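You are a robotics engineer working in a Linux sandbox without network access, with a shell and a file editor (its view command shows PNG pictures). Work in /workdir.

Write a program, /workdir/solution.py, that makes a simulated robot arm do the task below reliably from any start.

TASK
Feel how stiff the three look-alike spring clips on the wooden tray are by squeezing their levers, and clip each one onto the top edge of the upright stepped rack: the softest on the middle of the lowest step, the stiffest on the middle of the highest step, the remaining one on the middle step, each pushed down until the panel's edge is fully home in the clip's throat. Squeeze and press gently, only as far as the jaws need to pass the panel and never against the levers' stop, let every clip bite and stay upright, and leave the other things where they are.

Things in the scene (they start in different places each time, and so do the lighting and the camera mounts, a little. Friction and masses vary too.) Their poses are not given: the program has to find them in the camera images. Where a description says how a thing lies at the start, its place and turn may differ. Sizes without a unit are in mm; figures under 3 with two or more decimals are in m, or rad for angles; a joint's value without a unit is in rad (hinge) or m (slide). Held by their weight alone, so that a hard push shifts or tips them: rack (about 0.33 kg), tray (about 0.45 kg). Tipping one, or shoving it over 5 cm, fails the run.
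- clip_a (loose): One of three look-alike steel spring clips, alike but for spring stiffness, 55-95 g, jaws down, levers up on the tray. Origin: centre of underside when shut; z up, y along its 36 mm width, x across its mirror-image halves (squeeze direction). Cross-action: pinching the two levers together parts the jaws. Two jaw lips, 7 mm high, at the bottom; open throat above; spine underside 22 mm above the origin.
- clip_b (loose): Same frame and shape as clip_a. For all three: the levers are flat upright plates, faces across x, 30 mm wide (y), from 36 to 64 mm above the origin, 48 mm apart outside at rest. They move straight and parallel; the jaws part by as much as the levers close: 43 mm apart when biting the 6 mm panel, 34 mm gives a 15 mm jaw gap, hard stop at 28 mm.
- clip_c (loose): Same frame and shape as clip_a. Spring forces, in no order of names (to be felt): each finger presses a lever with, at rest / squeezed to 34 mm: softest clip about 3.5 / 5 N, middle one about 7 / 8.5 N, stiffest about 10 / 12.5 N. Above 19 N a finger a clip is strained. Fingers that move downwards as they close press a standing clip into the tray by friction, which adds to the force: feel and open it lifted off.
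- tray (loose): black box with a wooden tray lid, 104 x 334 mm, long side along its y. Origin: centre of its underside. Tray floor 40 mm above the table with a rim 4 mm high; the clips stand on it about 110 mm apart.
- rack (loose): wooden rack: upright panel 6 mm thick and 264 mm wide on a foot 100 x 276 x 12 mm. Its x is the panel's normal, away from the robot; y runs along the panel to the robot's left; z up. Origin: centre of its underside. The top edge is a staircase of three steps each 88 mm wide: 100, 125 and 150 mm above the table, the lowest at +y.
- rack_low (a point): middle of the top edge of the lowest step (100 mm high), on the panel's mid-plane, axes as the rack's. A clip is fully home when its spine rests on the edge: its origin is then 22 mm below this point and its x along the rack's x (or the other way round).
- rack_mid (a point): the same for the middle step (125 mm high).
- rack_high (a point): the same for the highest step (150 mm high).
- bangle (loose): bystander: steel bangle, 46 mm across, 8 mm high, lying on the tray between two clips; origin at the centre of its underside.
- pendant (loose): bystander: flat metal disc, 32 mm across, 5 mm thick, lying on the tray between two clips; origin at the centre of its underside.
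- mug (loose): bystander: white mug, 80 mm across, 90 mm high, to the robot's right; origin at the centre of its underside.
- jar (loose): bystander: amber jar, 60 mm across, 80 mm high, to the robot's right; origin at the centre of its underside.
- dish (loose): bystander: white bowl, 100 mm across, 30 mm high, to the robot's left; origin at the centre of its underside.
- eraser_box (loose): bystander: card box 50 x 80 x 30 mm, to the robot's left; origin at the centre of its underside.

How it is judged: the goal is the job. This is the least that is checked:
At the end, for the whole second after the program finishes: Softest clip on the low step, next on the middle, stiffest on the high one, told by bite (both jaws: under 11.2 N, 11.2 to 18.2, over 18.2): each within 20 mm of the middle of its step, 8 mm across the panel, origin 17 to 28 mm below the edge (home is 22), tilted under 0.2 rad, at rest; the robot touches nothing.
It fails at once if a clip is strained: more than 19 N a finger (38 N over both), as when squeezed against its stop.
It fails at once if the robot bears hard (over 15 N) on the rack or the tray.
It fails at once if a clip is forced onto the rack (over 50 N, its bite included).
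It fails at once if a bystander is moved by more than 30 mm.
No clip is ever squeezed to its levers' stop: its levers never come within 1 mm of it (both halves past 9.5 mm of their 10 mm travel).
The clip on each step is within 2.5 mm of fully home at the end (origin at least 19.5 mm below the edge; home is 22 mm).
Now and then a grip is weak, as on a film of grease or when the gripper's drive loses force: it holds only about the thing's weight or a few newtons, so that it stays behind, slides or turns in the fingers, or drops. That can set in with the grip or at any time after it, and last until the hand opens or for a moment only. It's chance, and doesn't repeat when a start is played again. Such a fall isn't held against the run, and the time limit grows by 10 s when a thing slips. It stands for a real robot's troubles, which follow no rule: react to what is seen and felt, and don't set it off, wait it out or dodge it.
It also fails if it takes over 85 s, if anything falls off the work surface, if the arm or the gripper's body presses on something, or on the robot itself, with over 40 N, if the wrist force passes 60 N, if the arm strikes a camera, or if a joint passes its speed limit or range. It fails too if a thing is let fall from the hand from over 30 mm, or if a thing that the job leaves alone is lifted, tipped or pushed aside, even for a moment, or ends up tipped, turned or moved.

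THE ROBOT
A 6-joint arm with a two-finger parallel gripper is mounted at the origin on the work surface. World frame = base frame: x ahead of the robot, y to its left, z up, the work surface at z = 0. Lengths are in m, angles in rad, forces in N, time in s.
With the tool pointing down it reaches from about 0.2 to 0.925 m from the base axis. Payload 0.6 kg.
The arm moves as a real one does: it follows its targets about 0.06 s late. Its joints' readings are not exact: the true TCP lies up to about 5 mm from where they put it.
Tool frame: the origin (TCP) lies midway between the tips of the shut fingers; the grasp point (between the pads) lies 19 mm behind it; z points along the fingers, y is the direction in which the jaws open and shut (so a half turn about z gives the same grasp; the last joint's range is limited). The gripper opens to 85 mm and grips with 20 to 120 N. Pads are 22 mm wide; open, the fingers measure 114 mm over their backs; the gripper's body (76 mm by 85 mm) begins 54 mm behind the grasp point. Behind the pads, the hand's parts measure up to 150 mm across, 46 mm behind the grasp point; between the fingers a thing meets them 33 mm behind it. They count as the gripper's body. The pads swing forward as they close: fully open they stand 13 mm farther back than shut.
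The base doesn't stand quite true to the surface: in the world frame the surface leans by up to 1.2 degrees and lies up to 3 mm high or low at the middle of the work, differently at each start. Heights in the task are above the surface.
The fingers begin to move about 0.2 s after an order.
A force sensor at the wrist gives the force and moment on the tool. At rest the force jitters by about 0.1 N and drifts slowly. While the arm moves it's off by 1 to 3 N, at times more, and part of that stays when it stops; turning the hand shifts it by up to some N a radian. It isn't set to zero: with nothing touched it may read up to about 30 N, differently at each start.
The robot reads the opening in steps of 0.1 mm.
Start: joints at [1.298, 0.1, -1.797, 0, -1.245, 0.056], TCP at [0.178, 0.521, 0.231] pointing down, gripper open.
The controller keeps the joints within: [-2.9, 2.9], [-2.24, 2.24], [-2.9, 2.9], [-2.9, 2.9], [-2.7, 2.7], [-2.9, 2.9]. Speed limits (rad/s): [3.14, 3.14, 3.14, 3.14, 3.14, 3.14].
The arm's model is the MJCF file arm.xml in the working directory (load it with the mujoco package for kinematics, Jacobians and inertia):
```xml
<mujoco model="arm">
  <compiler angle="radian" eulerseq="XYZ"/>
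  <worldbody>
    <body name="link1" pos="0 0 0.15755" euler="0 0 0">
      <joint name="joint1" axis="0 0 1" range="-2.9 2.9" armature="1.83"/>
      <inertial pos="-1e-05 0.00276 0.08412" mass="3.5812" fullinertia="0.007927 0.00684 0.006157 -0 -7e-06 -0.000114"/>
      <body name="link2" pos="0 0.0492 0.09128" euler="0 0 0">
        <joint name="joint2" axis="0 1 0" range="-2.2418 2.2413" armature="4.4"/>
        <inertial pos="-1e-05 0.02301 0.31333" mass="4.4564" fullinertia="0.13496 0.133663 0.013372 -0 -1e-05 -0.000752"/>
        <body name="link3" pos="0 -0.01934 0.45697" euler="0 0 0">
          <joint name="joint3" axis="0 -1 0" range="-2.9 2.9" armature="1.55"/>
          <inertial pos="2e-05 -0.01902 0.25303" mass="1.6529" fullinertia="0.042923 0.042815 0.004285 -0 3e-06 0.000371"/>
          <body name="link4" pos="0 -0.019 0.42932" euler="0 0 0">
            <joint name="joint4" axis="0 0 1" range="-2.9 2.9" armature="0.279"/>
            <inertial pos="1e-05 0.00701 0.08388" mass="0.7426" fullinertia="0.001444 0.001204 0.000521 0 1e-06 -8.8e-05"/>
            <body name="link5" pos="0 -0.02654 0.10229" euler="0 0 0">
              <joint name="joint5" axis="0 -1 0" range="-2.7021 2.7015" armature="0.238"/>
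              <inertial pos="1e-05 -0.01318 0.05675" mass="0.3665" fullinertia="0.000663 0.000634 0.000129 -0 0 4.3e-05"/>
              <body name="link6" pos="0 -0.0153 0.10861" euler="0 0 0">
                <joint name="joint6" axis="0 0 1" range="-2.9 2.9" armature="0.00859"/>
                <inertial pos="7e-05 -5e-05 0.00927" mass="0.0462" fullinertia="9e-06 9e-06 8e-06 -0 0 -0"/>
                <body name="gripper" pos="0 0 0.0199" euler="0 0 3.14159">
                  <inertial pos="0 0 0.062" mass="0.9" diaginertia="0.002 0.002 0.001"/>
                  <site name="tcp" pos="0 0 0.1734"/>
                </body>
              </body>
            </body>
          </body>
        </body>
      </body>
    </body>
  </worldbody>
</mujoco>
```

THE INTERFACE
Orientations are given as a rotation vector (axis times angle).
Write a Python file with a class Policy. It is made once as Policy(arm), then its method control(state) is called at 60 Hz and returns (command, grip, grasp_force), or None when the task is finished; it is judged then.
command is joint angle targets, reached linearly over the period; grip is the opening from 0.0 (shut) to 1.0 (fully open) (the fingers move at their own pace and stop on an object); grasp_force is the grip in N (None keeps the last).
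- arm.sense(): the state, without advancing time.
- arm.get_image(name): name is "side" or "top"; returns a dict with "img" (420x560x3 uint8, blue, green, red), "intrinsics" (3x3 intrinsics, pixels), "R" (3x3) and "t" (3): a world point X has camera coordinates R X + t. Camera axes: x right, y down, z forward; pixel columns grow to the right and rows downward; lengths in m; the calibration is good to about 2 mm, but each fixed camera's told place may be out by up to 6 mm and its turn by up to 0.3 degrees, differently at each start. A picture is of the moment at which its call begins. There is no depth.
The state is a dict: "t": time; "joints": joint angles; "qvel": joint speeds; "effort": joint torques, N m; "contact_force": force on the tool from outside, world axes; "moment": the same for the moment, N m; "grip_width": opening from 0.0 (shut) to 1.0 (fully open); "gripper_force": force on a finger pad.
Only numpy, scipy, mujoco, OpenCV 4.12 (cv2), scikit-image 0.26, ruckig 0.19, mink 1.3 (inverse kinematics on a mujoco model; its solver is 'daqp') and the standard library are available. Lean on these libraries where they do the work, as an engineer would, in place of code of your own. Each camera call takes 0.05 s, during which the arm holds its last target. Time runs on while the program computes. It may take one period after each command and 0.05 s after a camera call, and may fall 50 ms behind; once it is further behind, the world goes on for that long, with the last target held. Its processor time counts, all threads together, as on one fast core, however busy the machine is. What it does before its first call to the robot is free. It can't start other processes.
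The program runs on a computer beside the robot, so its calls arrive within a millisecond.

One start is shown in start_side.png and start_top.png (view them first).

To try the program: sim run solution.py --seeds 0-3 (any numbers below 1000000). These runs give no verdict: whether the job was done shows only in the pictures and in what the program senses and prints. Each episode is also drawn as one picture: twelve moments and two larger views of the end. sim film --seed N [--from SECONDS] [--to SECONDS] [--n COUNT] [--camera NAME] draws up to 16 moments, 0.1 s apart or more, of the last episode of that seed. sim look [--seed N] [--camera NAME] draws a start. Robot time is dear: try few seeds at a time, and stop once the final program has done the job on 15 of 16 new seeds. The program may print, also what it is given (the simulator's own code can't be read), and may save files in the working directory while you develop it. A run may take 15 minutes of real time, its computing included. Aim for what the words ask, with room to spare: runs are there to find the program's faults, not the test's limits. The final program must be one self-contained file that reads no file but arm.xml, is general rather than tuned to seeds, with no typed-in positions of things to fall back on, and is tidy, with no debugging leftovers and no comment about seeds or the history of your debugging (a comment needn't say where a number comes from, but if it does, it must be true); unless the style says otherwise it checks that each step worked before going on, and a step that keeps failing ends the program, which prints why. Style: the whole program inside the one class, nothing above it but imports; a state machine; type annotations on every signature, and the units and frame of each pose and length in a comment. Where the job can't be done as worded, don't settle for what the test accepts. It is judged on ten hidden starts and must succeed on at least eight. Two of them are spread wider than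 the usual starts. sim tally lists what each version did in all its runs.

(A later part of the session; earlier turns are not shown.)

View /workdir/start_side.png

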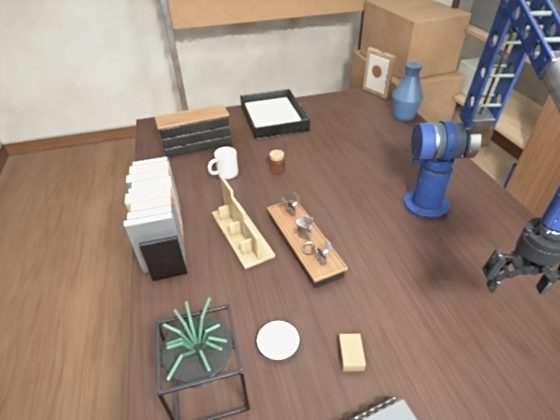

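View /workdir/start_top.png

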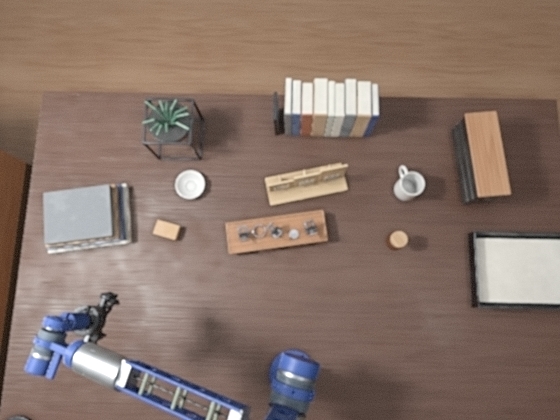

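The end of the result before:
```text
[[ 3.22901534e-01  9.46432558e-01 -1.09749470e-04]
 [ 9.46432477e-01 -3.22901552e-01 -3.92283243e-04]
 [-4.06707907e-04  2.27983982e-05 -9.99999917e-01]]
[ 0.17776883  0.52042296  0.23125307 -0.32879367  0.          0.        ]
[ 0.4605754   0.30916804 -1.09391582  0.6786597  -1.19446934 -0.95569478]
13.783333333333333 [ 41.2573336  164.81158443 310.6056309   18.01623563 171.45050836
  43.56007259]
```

```bash
cd /workdir; sed -i 's/\[.66,.5,.55,1.34,0,y-.4\]/[.64,.48,.42,1.34,.2,y-.4]/' dev/ex2.py; python3 dev/dry.py | tail -1 ; python3 dev/dry.py | tail -1 | awk '{gsub(/[\[\]]/,""); m=0; for(i=2;i<=NF;i++) if($i>m)m=$i; exit !(m<2.8 && NF==7)}' && sim run dev/ex2.py --seeds 0; cat > dev/v5.py <<'E'
from p2 import *
log,pics=pickle.load(open('/workdir/data/ex2.pkl','rb'))
L=[]
for p in pics[4:]:
    n='side'
    c=p[n][0];im=np.mean([x['img'] for x in p[n]],0).astype(np.float32)
    uv=proj(c,p['p'][:3]);u=uv.astype(int)-(55,60)
    g=cv2.resize(im[u[1]:u[1]+110,u[0]:u[0]+110],None,fx=6,fy=6,interpolation=cv2.INTER_CUBIC)
    L.append(g);print(np.linalg.norm(c['R']@p['p'][:3]+c['t']))
cv2.imwrite('/tmp/a.png',grid(L,3))
E
python3 dev/v5.py
```

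View /tmp/a.png

```text
13.783333333333333 [1.10508441 0.40872056 0.87535173 0.85115393 0.79913296 1.26277876]
seed 0: ran (16.88 s)
  peaks (forces smoothed over 0.04 s; joint_speed as a share of its limit): {'wrist_N': 2.71, 'joint_speed': 0.38}
  printed:
    [[ 3.22897152e-01  9.46433893e-01 -5.61410750e-04]
     [ 9.46432247e-01 -3.22897637e-01 -1.76551970e-03]
     [-1.85222589e-03  3.87440454e-05 -9.99998284e-01]]
    [ 0.17739184  0.51993458  0.23037374 -0.32878953  0.          0.        ]
    [ 0.4605754   0.30916804 -1.09391582  0.6786597  -1.19446934 -0.95569478]
seed 0 drawn, picture: /workdir/pics/film_15_0.png
1 run
0.47270579605461854
0.47270579605461854
0.47270579605461854
0.47270579605461854
0.5816185013730497
```

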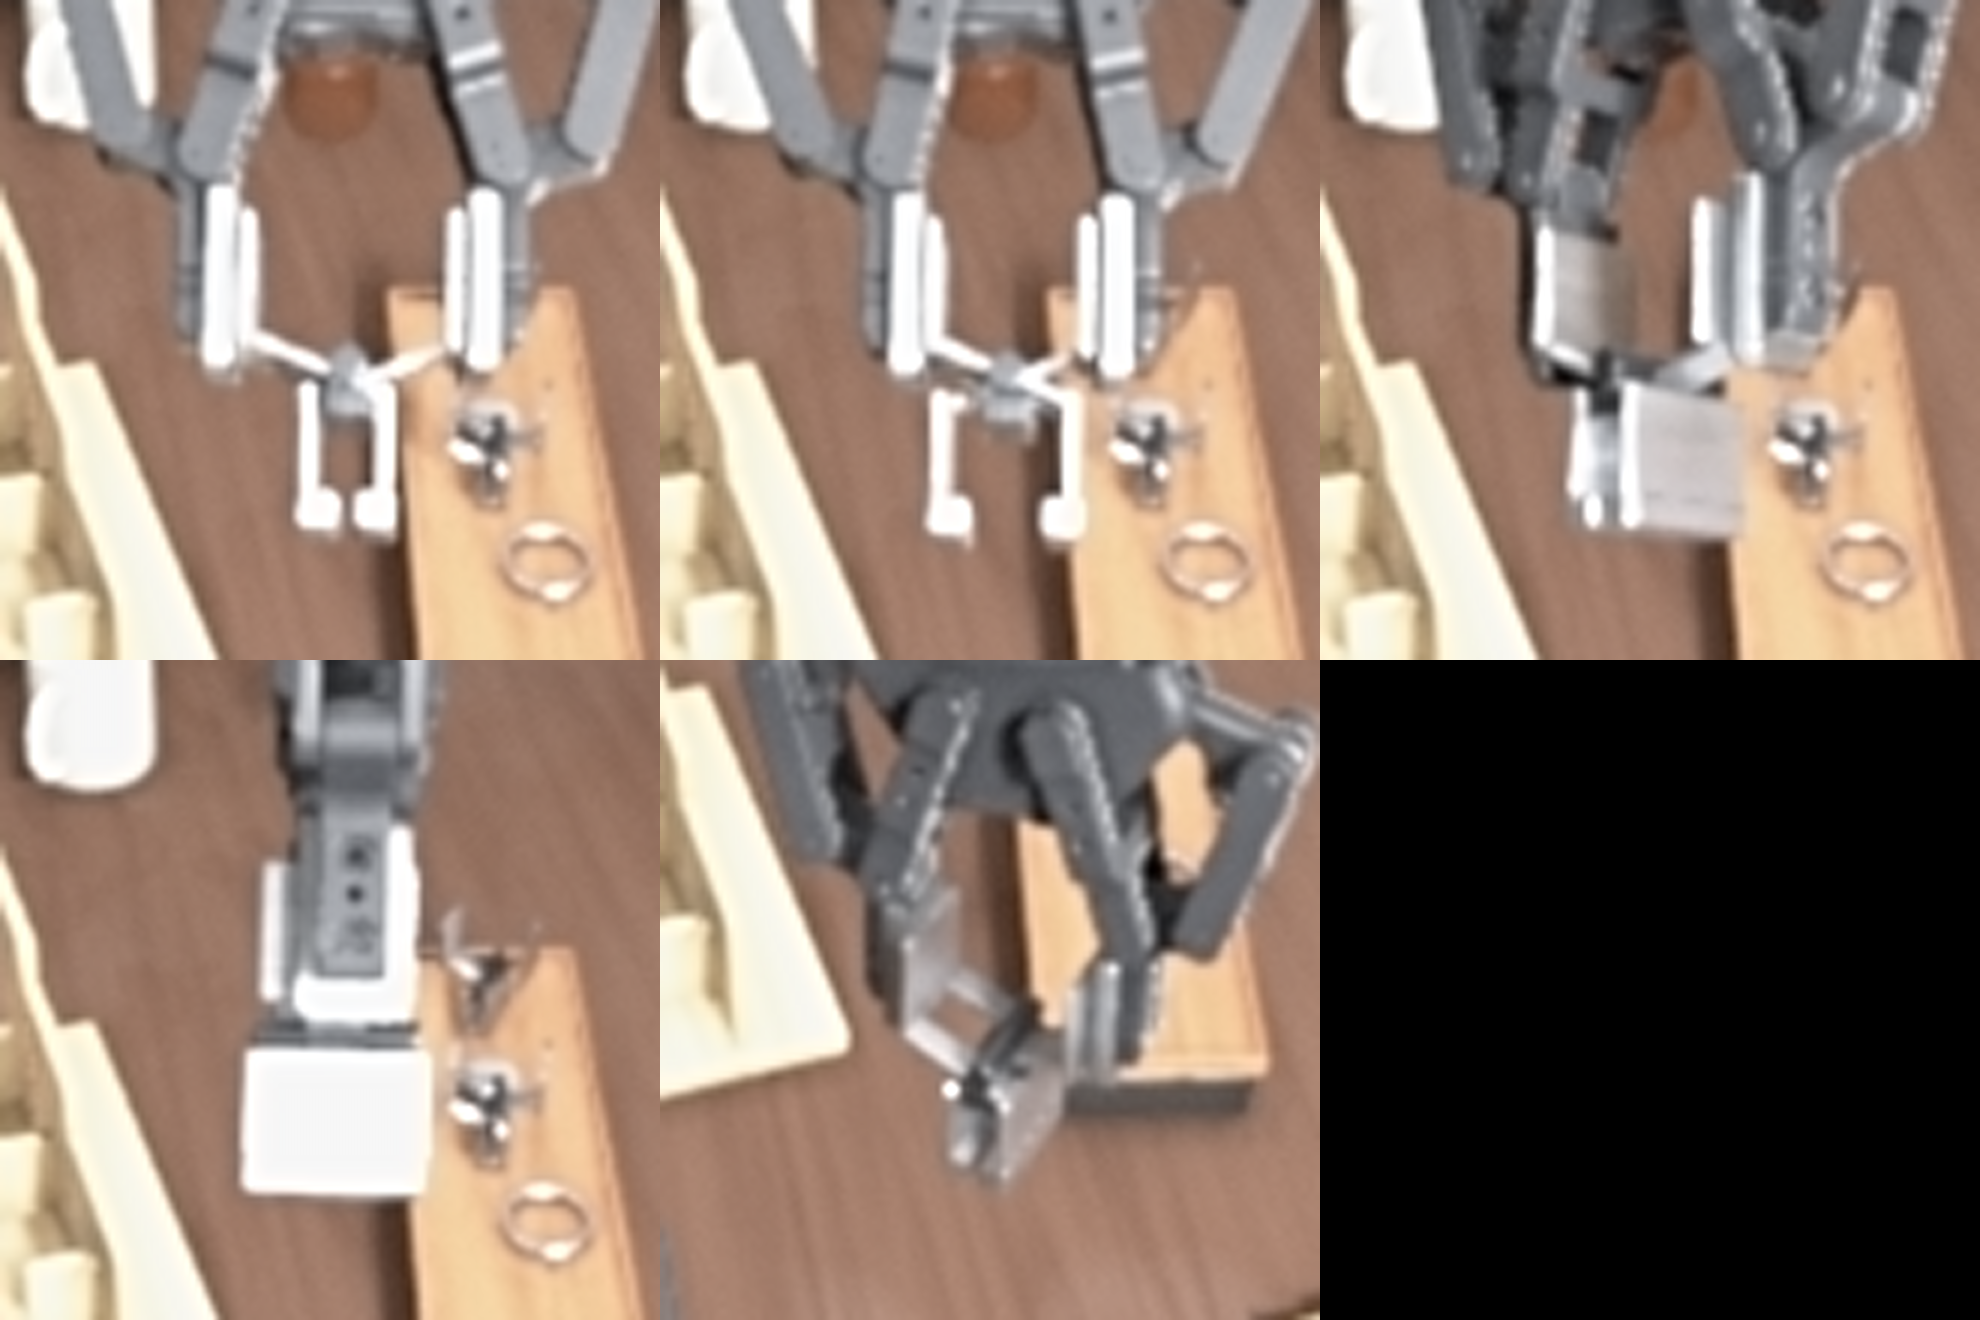

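```bash
cd /workdir; cat > dev/p3.py <<'E'
from p2 import *
from scipy.optimize import minimize
FACES=np.array([[0,1,3,2],[4,6,7,5],[0,4,5,1],[2,3,7,6],[0,2,6,4],[1,5,7,3]])
def bar(a,b,t,y0,y1):
    a=np.array(a,float);b=np.array(b,float);d=(b-a)/np.linalg.norm(b-a);n=np.array([-d[1],d[0]])*t/2
    return np.array([[p[0]+s*n[0],y,p[1]+s*n[1]] for p in(a,b) for y in(y0,y1) for s in(-1,1)])*1e-3
CLIP=np.array([box((-8,-18,0),(-5,18,28)),box((5,-18,0),(8,18,28)),box((-5,-17.5,0),(5,17.5,7)),box((-5,-17,22),(5,17,32)),
  box((-24,-15,36),(-21,15,64)),box((21,-15,36),(24,15,64)),bar((4,30),(22,37),2.5,6,14),bar((4,30),(22,37),2.5,-14,-6),bar((-4,30),(-22,37),2.5,-6,6)])
SS=4
def paint(c,parts,org,size,lab=None,base=1):
    if lab is None: lab=np.zeros((size*SS,size*SS),np.uint8)
    eye=-c['R'].T@c['t']
    uv=np.int32(((proj(c,parts)-org+.5)*SS-.5)*16)
    ctr=parts.mean(1);fc=parts[:,FACES].mean(2)
    vis=((fc-ctr[:,None])*(eye-fc)).sum(2)>0
    for i in np.argsort(-np.linalg.norm(ctr-eye,axis=1)):
        for f in np.flatnonzero(vis[i]): cv2.fillConvexPoly(lab,uv[i,FACES[f]],int(base+i*3+f//2),8,4)
    return lab
def cover(lab,n):
    s=lab.shape[0]//SS
    idx=(np.arange(s*SS)//SS);idx=idx[:,None]*s+idx
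    return (np.bincount((idx*n+lab).ravel(),minlength=s*s*n).reshape(s,s,n)/SS**2).astype(np.float32)
def scene(i):
    C=load(i);t,r=coarse(C['top'])
    for n in C:
        c=C[n];im=c['img'];x,_,_=fit(c,TRAY,t[1],im[...,2]*1.5-im[...,0]*.5)
        c['t']=c['t']+c['R']@[x[0],x[1],.04];c['R']=c['R']@Rz(x[2])
    return C
if __name__=='__main__':
  L=[]
  for i in (0,3,5,6,7,8,9,11):
    C=scene(i)
    for n in C:
      c=C[n];im=c['img'];col=np.median(im[tuple(np.int32(proj(c,np.array([[x,y,0] for x in(-.04,.04) for y in np.arange(-.15,.15,.01)]))).T[::-1])],0)
      Y=im@np.float32([.114,.587,.299]);Ch=im[...,2]-im[...,0];k=(col[2]-col[0])/(col@[.114,.587,.299])
      m=cv2.GaussianBlur(Y,(0,0),1.)-Ch/k
      u=proj(c,np.array([0,0,.02])).astype(int)-50
      for f in (m*1.5+30,Y):
        L.append(cv2.resize(f[u[1]:u[1]+100,u[0]:u[0]+100],None,fx=4,fy=4,interpolation=cv2.INTER_CUBIC))
  cv2.imwrite('/tmp/a.png',grid(L[:20],4))
E
python3 dev/p3.py
```

View /tmp/a.png

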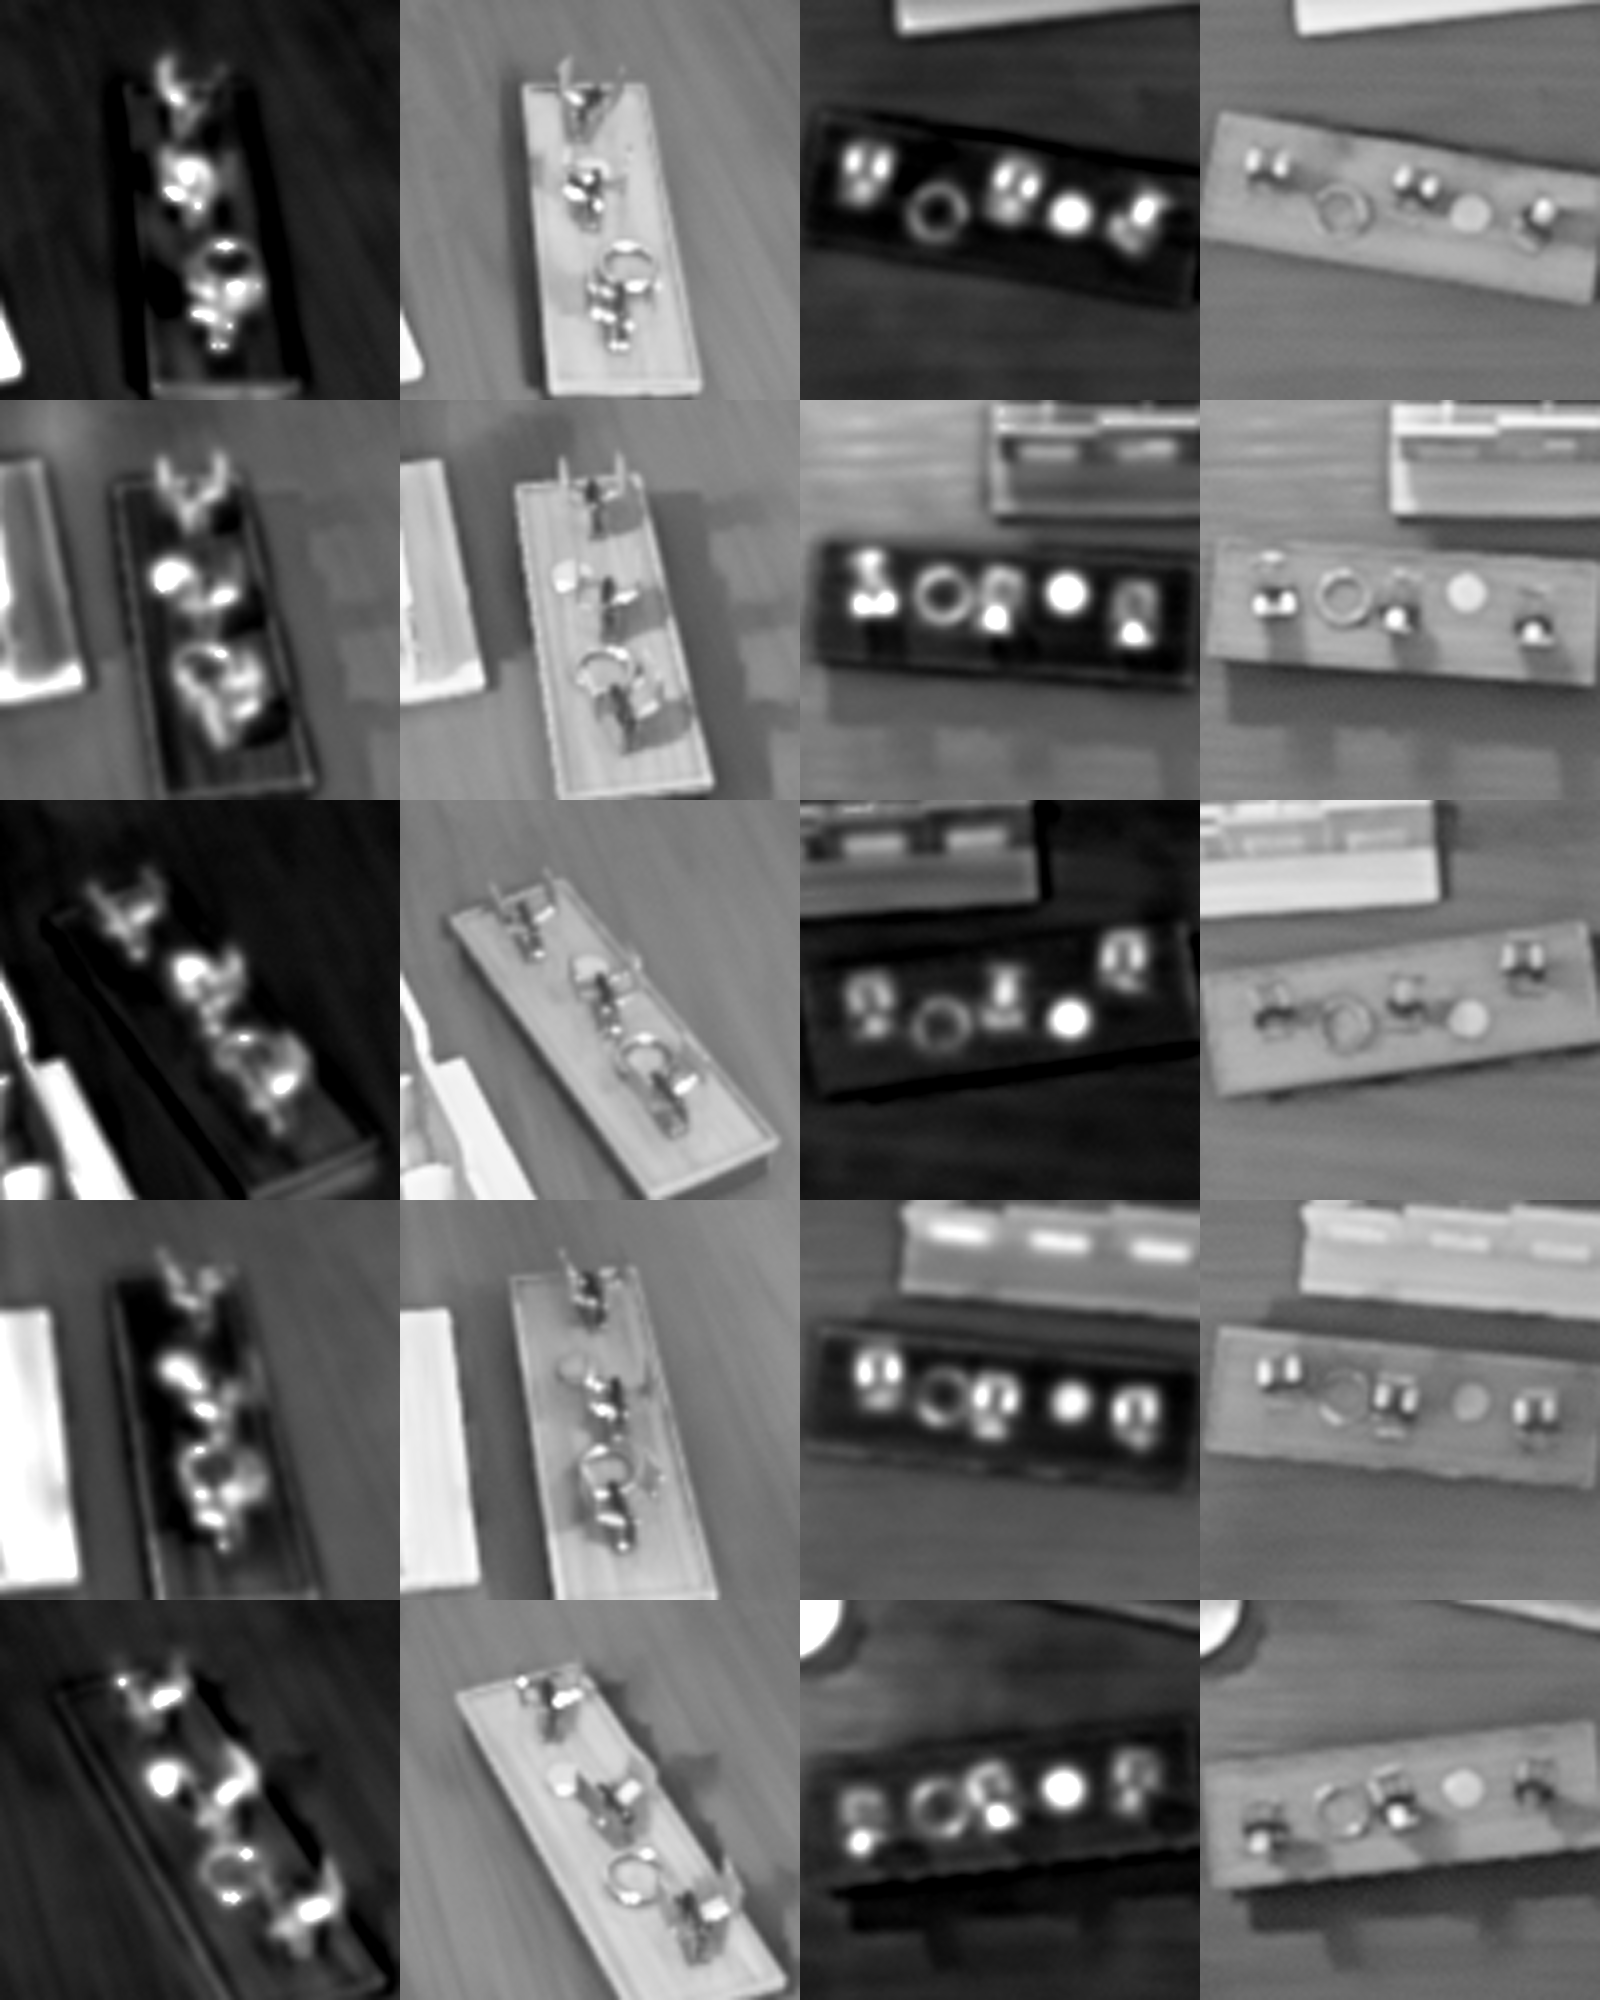

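```bash
cd /workdir; cat > dev/p4.py <<'E'
from p3 import *
import sys
cv2.setNumThreads(1)
LUM=np.float32([.114,.587,.299])
def blur(f,s): return cv2.GaussianBlur(f,(0,0),s)
def mask(c,polys):
    m=np.zeros((420*2,560*2),np.uint8)
    for P in polys: cv2.fillConvexPoly(m,cv2.convexHull(np.int32(((proj(c,P)+.5)*2-.5)*16)),255,8,4)
    return cv2.resize(m,(560,420),interpolation=cv2.INTER_AREA).astype(np.float32)/255
def circle(p,r,z): 
    a=np.linspace(0,6.283,24);return np.c_[p[0]+r*np.cos(a),p[1]+r*np.sin(a),0*a+z]
def prep(C):
    for c in C.values():
        im=c['img'];a=mask(c,[TRAY[0]-[0,0,.04]])
        col=np.median(im[a>.9],0);out=1-cv2.dilate(a,np.ones((3,3)))
        T=blur(im*out[...,None],3)/(blur(out,3)[...,None]+1e-6)
        B=blur(a[...,None]*col+(1-a[...,None])*T,.6)
        k=(col[2]-col[0])/(col@LUM)
        ft=lambda im:np.dstack([im@LUM,blur(im@LUM,1.)-(im[...,2]-im[...,0])/k])/(col@LUM)
        c['F']=ft(im).astype(np.float32);c['B']=ft(B).astype(np.float32);c['W']=np.ones((420,560),np.float32)
    c=C['top']
    g=np.stack(np.meshgrid(np.arange(-.08,.081,.002),np.arange(-.2,.201,.002),[.004],indexing='ij'),-1)[:,:,0]
    m=np.clip(samp(c['F'][...,1]-c['B'][...,1],proj(c,g)),0,.7).astype(np.float32)
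    r=np.hypot(*np.mgrid[-15:16,-15:16])*2
    ring=(abs(r-20)<3)*1.;ring=ring/ring.sum()-(r<12)/(r<12).sum()
    disc=(r<13)/(r<13).sum()-(abs(r-21)<3)/(abs(r-21)<3).sum()
    ok=(abs(abs(g[...,1])-.055)<.025)&(abs(g[...,0])<.04)
    s=cv2.filter2D(m,-1,disc)*ok;pd=g.reshape(-1,3)[s.argmax()]
    s=cv2.filter2D(m,-1,ring)*ok*(g[...,1]*pd[1]<0);pr=g.reshape(-1,3)[s.argmax()]
    for c in C.values():
        a=mask(c,[circle(pd,.019,.003)])+mask(c,[circle(pr,.027,.004)])-mask(c,[circle(pr,.013,.004)])
        c['W']=np.clip(1-a,0,1)
S=32
NL=1+3*len(CLIP)
PRI=np.full(NL-1,.8);PRI[9:12]=.35
WY=.6
def place(x): return CLIP@Rz(x[2]).T+[x[0],x[1],0]
def patch(c,p):
    o=np.round(proj(c,np.array([p[0],p[1],.032]))).astype(int)-S//2
    sl=np.s_[o[1]:o[1]+S,o[0]:o[0]+S]
    return c,o,c['F'][sl],c['B'][sl],c['W'][sl]
def resid(pa,parts,show=False):
    c,o,F,B,W=pa
    A=cover(paint(c,parts,o,S),NL)
    A1=cv2.GaussianBlur(A,(3,3),.55).reshape(-1,NL);A2=cv2.GaussianBlur(A,(5,5),1.15).reshape(-1,NL)
    w=np.r_[W.ravel()*WY,W.ravel()]
    y=np.r_[F[...,0].ravel()-A1[:,0]*B[...,0].ravel(),F[...,1].ravel()-A2[:,0]*B[...,1].ravel()]
    X=np.r_[A1[:,1:],A2[:,1:]];y0=y=y-X@PRI
    X=X*w[:,None];y=y*w
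    b=np.linalg.solve(X.T@X+.05*np.eye(NL-1),X.T@y);r=y-X@b
    if show: return (F.transpose(2,0,1).ravel()-y0+np.r_[A1[:,1:],A2[:,1:]]@b).reshape(2,S,S)
    return np.r_[r/(1+(r/.12)**2)**.25,b*.22]
def refine(P,x,n=5):
    h=np.array([.0008,.0008,.05]);f=lambda x:np.concatenate([resid(p,place(x)) for p in P])
    r=f(x)
    for i in range(n):
        J=np.stack([(f(x+d)-f(x-d))/2 for d in np.diag(h)],1)
        d=-np.linalg.solve(J.T@J+1e-6*np.eye(3),J.T@r)*h
        T=[(rr@rr,k,rr) for k in(1,2.5) for rr in[f(x+k*d)]];cst,k,rr=min(T,key=lambda t:t[0])
        if cst>=r@r:break
        x=x+k*d;r=rr
    return r@r,x
def find(C,y):
    g=np.stack(np.meshgrid(np.arange(-.036,.037,.002),y+np.arange(-.026,.027,.002),[.03],indexing='ij'),-1).reshape(-1,3)
    cand=[]
    for a in np.radians(np.arange(0,360,20)):
        sc=0
        for c in C.values():
            c_,o,F,B,W=patch(c,(0,y));lab=paint(c,place((0,y,a)),o,S);A=cover(lab,NL);t=blur(1-A[...,0],1.)
            sl=np.s_[o[1]-20:o[1]+S+20,o[0]-20:o[0]+S+20]
            m=np.clip((c['F'][sl]-c['B'][sl])[...,1]/np.maximum(c['F'][sl][...,0],.4),0,.6)/.6;w=c['W'][sl]
            s=2*cv2.matchTemplate(m*w,t,cv2.TM_CCORR)-cv2.matchTemplate(w,t*t,cv2.TM_CCORR)
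            sc=sc+samp(s,proj(c,g)-proj(c,np.array([0,y,.03]))+20)
        cand.append(np.r_[g[sc.argmax(),:2],a])
    P=[patch(c,np.median(cand,0)) for c in C.values()]
    cand.sort(key=lambda x:sum((resid(p,place(x))**2).sum() for p in P))
    R=sorted([refine(P,x,2) for x in cand[:5]],key=lambda t:t[0])
    cst,x=refine(P,R[0][1])
    return cst,x,P,R
if __name__=='__main__':
  L=[];np.set_printoptions(precision=1,suppress=True);U=[1e3,1e3,57.3]
  for i in range(12):
    C=scene(i);prep(C)
    for y in(.11,0,-.11):
        t=time.time();cst,x,P,R=find(C,y);t=time.time()-t
        print(i,'%.2f %.2fs'%(cst,t),x*U,[(refine([p],x)[1]-x)*U for p in P],[(round(float(r[0]),1),int(r[1][2]*57.3)) for r in R])
        if i in(0,2,6,8,9,11):
         for p in P:
            o=p[1];g=cv2.resize(p[0]['img'][o[1]:o[1]+S,o[0]:o[0]+S],None,fx=10,fy=10,interpolation=cv2.INTER_CUBIC)
            for b in place(x)[[0,1,4,5]]: cv2.polylines(g,[cv2.convexHull(np.int32(((proj(p[0],b)-o+.5)*10-.5)*16))],True,(0,255,0),1,8,4)
            L.append(g)
  cv2.imwrite('/tmp/a.png',grid(L,6))
E
OMP_NUM_THREADS=1 python3 dev/p4.py
```

View /tmp/a.png

```text
0 23.05 0.14s [  1.2 115.7 354.5] [array([-1. , -5.6, -3.3]), array([0.8, 0.8, 4.1])] [(23.2, 355), (23.2, -4), (24.2, 5), (26.2, 167), (27.0, 179)]
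0 20.85 0.13s [  8.6  -7.6 350. ] [array([0., 0., 0.]), array([-0.1,  0.5,  0.8])] [(20.8, 350), (20.8, -9), (23.9, 172), (24.1, 169), (25.2, 331)]
0 19.60 0.13s [   3.1 -114.2  168.4] [array([ 0.6, -1. ,  1.9]), array([ -0.5,   1.9, -10. ])] [(19.6, 168), (19.8, 163), (20.5, 155), (22.3, -8), (23.0, 344)]
1 18.16 0.17s [ -4.2 113.6 176. ] [array([-0.9, -1.6, -4.5]), array([0.7, 0.4, 9.2])] [(18.3, 177), (18.4, 171), (19.0, 188), (20.2, 340), (20.3, -7)]
1 18.63 0.13s [-1.6  1.1 -6.3] [array([ 0.1, -2.3, -7.3]), array([-0.3,  0.1,  5. ])] [(18.6, -6), (18.7, 349), (20.0, 163), (20.0, 171), (21.2, 149)]
1 19.53 0.13s [  -4.4 -111.3  165.5] [array([-0.7, -0.6, -0.6]), array([1.9, 1.4, 7.7])] [(19.5, 165), (19.8, 169), (20.0, -2), (20.2, 345), (20.5, 10)]
2 22.98 0.13s [ -5.2 110.5  -2.7] [array([-0.5, -4.1, -3. ]), array([ 0.4,  1.2, 10.8])] [(23.0, -2), (23.3, 357), (23.6, 175), (23.7, 173), (23.9, 8)]
2 17.67 0.14s [-0.1  2.1 -7.4] [array([0.2, 0.4, 1.3]), array([-0.4,  0.3, -4.4])] [(17.7, -7), (17.8, 353), (20.4, 177), (21.2, 167), (22.5, 140)]
2 24.68 0.14s [  10.1 -108.1   -7.8] [array([ 0.4, -0.5,  1.8]), array([ 0. ,  0.4, -2.2])] [(24.7, -7), (25.0, 348), (27.3, 8), (27.5, 178), (27.6, 168)]
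3 21.88 0.15s [  2.  111.5 187.8] [array([-0.2, -0.4, -1.2]), array([0.2, 0.4, 1.3])] [(21.9, 188), (21.9, 186), (23.6, 178), (25.3, 2), (25.5, 10)]
3 22.38 0.14s [-3.4  5.  -7.8] [array([-0.8,  1.3, -0.8]), array([ 0.2, -0.3, -0.3])] [(22.4, -7), (22.5, 351), (25.4, 165), (26.0, 172), (27.3, 148)]
3 23.94 0.15s [  -8.2 -112.    -1.1] [array([ 0. , -2. , -2.2]), array([0.2, 0.1, 0.5])] [(23.9, -1), (24.2, 355), (24.8, 4), (26.1, 176), (26.7, 169)]
4 16.71 0.17s [  7.9 109.7  -8. ] [array([-0.4, -2.1, -3.2]), array([0.9, 2. , 5.5])] [(16.9, -5), (16.9, 348), (17.9, 3), (18.7, 174), (18.9, 165)]
4 21.46 0.15s [-6.5  4.8  3.8] [array([-0.5, -4.5, -4.1]), array([-0.3,  1.1,  6.2])] [(21.5, 3), (21.6, 12), (22.4, 353), (23.6, 179), (24.3, 160)]
4 20.63 0.14s [  10.1 -103.1  349.7] [array([-0.4, -4.6, -1.7]), array([0.7, 0.8, 5.4])] [(20.6, 349), (20.7, -8), (22.4, 169), (22.6, 173), (22.7, 6)]
5 19.78 0.17s [  5.6 108.1  -1.1] [array([ -1.5,  -3.6, -17.2]), array([1.4, 0.4, 7.6])] [(20.0, 0), (20.5, 345), (21.3, 179), (21.7, 159), (21.9, 194)]
5 16.56 0.14s [ -4.9  -0.4 161. ] [array([-1.1, -2.4, -1.9]), array([0.3, 0.4, 3.5])] [(16.6, 160), (16.6, 160), (16.8, 166), (19.2, 337), (19.2, 330)]
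5 18.05 0.16s [  10.9 -105.1  344.7] [array([-1.8, -3.3, -6.4]), array([0.3, 0.1, 5.2])] [(18.1, 343), (18.2, -10), (19.9, 160), (20.3, 171), (20.8, 152)]
6 30.62 0.14s [  6.2 104.5  16.5] [array([ 0.1, -2.6, -2.4]), array([ 0.6,  1.7, -5.7])] [(30.6, 16), (31.2, 6), (35.1, 162), (35.2, 200), (35.2, 182)]
6 23.07 0.15s [-8.8  8.  -6.1] [array([0., 0., 0.]), array([-0.7,  0.2,  1.3])] [(23.3, -4), (23.4, 350), (23.9, 0), (27.8, 177), (27.9, 165)]
6 27.22 0.15s [  -8.2 -111.9    2.2] [array([ -0.6,  -6.2, -10.6]), array([-0.2, -1. ,  7.8])] [(27.3, 1), (27.5, 13), (28.0, 351), (29.7, 180), (30.0, 165)]
7 19.38 0.13s [-11.3 116.1 342. ] [array([-0.2, -0.6, -1.6]), array([0.5, 0.1, 1.8])] [(19.4, 342), (19.8, -10), (20.3, 333), (24.0, 144), (25.0, 157)]
7 17.56 0.14s [-2.7  6.3  9.6] [array([-0.3,  0.4, -2.2]), array([0.8, 0.1, 2.8])] [(17.6, 8), (17.8, 6), (22.1, 165), (22.9, 178), (23.8, 192)]
7 23.00 0.14s [  -3.4 -108.9  336.7] [array([0.1, 1.6, 0.5]), array([ 1.6, -1.1,  5.6])] [(23.0, 336), (23.4, 333), (24.9, 158), (25.7, 172), (26.0, 150)]
8 19.14 0.14s [ -0.9 112.  267.8] [array([ 0.4, -0.3,  2.9]), array([-0.7,  3.4,  2. ])] [(19.1, 267), (19.2, 270), (21.9, 85), (22.0, 96), (24.5, 113)]
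8 21.10 0.14s [1.8 4.5 9.9] [array([ -1.4,  -6.8, -22.6]), array([0.9, 0.3, 2.5])] [(21.1, 9), (21.2, 1), (21.8, 166), (21.9, 350), (22.0, 174)]
8 19.00 0.14s [  -6.6 -105.9  348.3] [array([-0.7, -3.6, -0.5]), array([ 0.6, -0.1, 25.9])] [(19.0, 348), (19.1, 170), (19.1, 168), (19.3, 0), (19.6, 8)]
9 18.05 0.14s [-12. 112.   0.] [array([-1.1, -2.3, -9.3]), array([0.2, 0.3, 3.7])] [(18.1, 0), (18.9, 349), (21.5, 142), (21.7, 159), (21.7, 175)]
9 17.55 0.14s [-10.8   5.7   5.3] [array([-1. , -0.5, -6.7]), array([ 0.2, -0.2,  1.9])] [(17.5, 4), (18.1, 13), (19.7, 144), (19.9, 156), (20.2, 179)]
9 17.33 0.14s [  -3.8 -105.4  335. ] [array([-1.8, -0.8, -4.4]), array([ 0.3, -0.9, 11.3])] [(17.4, 335), (17.4, 333), (17.9, -15), (18.6, 155), (18.8, 149)]
10 21.86 0.14s [ -7.7 109.8   1.4] [array([-0.5, -3.4, -7. ]), array([0.2, 0.8, 3.1])] [(21.9, 1), (22.0, 3), (23.1, 350), (26.3, 163), (26.3, 176)]
10 25.05 0.14s [ -4.9  -4.2 349.3] [array([-0.4, -2. , -2.5]), array([-0.6,  1.1,  1.9])] [(25.1, 349), (25.1, -8), (28.8, 173), (29.0, 162), (30.5, 149)]
10 27.43 0.15s [  -3.5 -107.4  347.8] [array([-0.3, -2.8, -2.4]), array([-1.2, -0. , 11.6])] [(27.4, 347), (27.6, -7), (28.4, 1), (29.9, 164), (30.4, 172)]
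11 21.14 0.15s [  9.6 110.2  -6.8] [array([-1. , -3.6, -5.2]), array([-0.1,  0.9,  8.6])] [(21.1, -6), (21.3, 350), (23.2, 170), (23.3, 177), (24.3, 190)]
11 19.98 0.14s [ 3.2 -2.8  1.1] [array([-1.4, -3.3, -9. ]), array([0.3, 0. , 7.2])] [(20.0, 1), (20.2, 355), (20.5, 7), (21.5, 170), (21.6, 177)]
11 16.13 0.16s [   3.9 -110.   355.7] [array([-0.7, -2.2, -3.5]), array([-0.1,  0.2,  6.6])] [(16.2, 354), (16.2, -1), (16.5, 1), (17.7, 173), (17.7, 174)]
```

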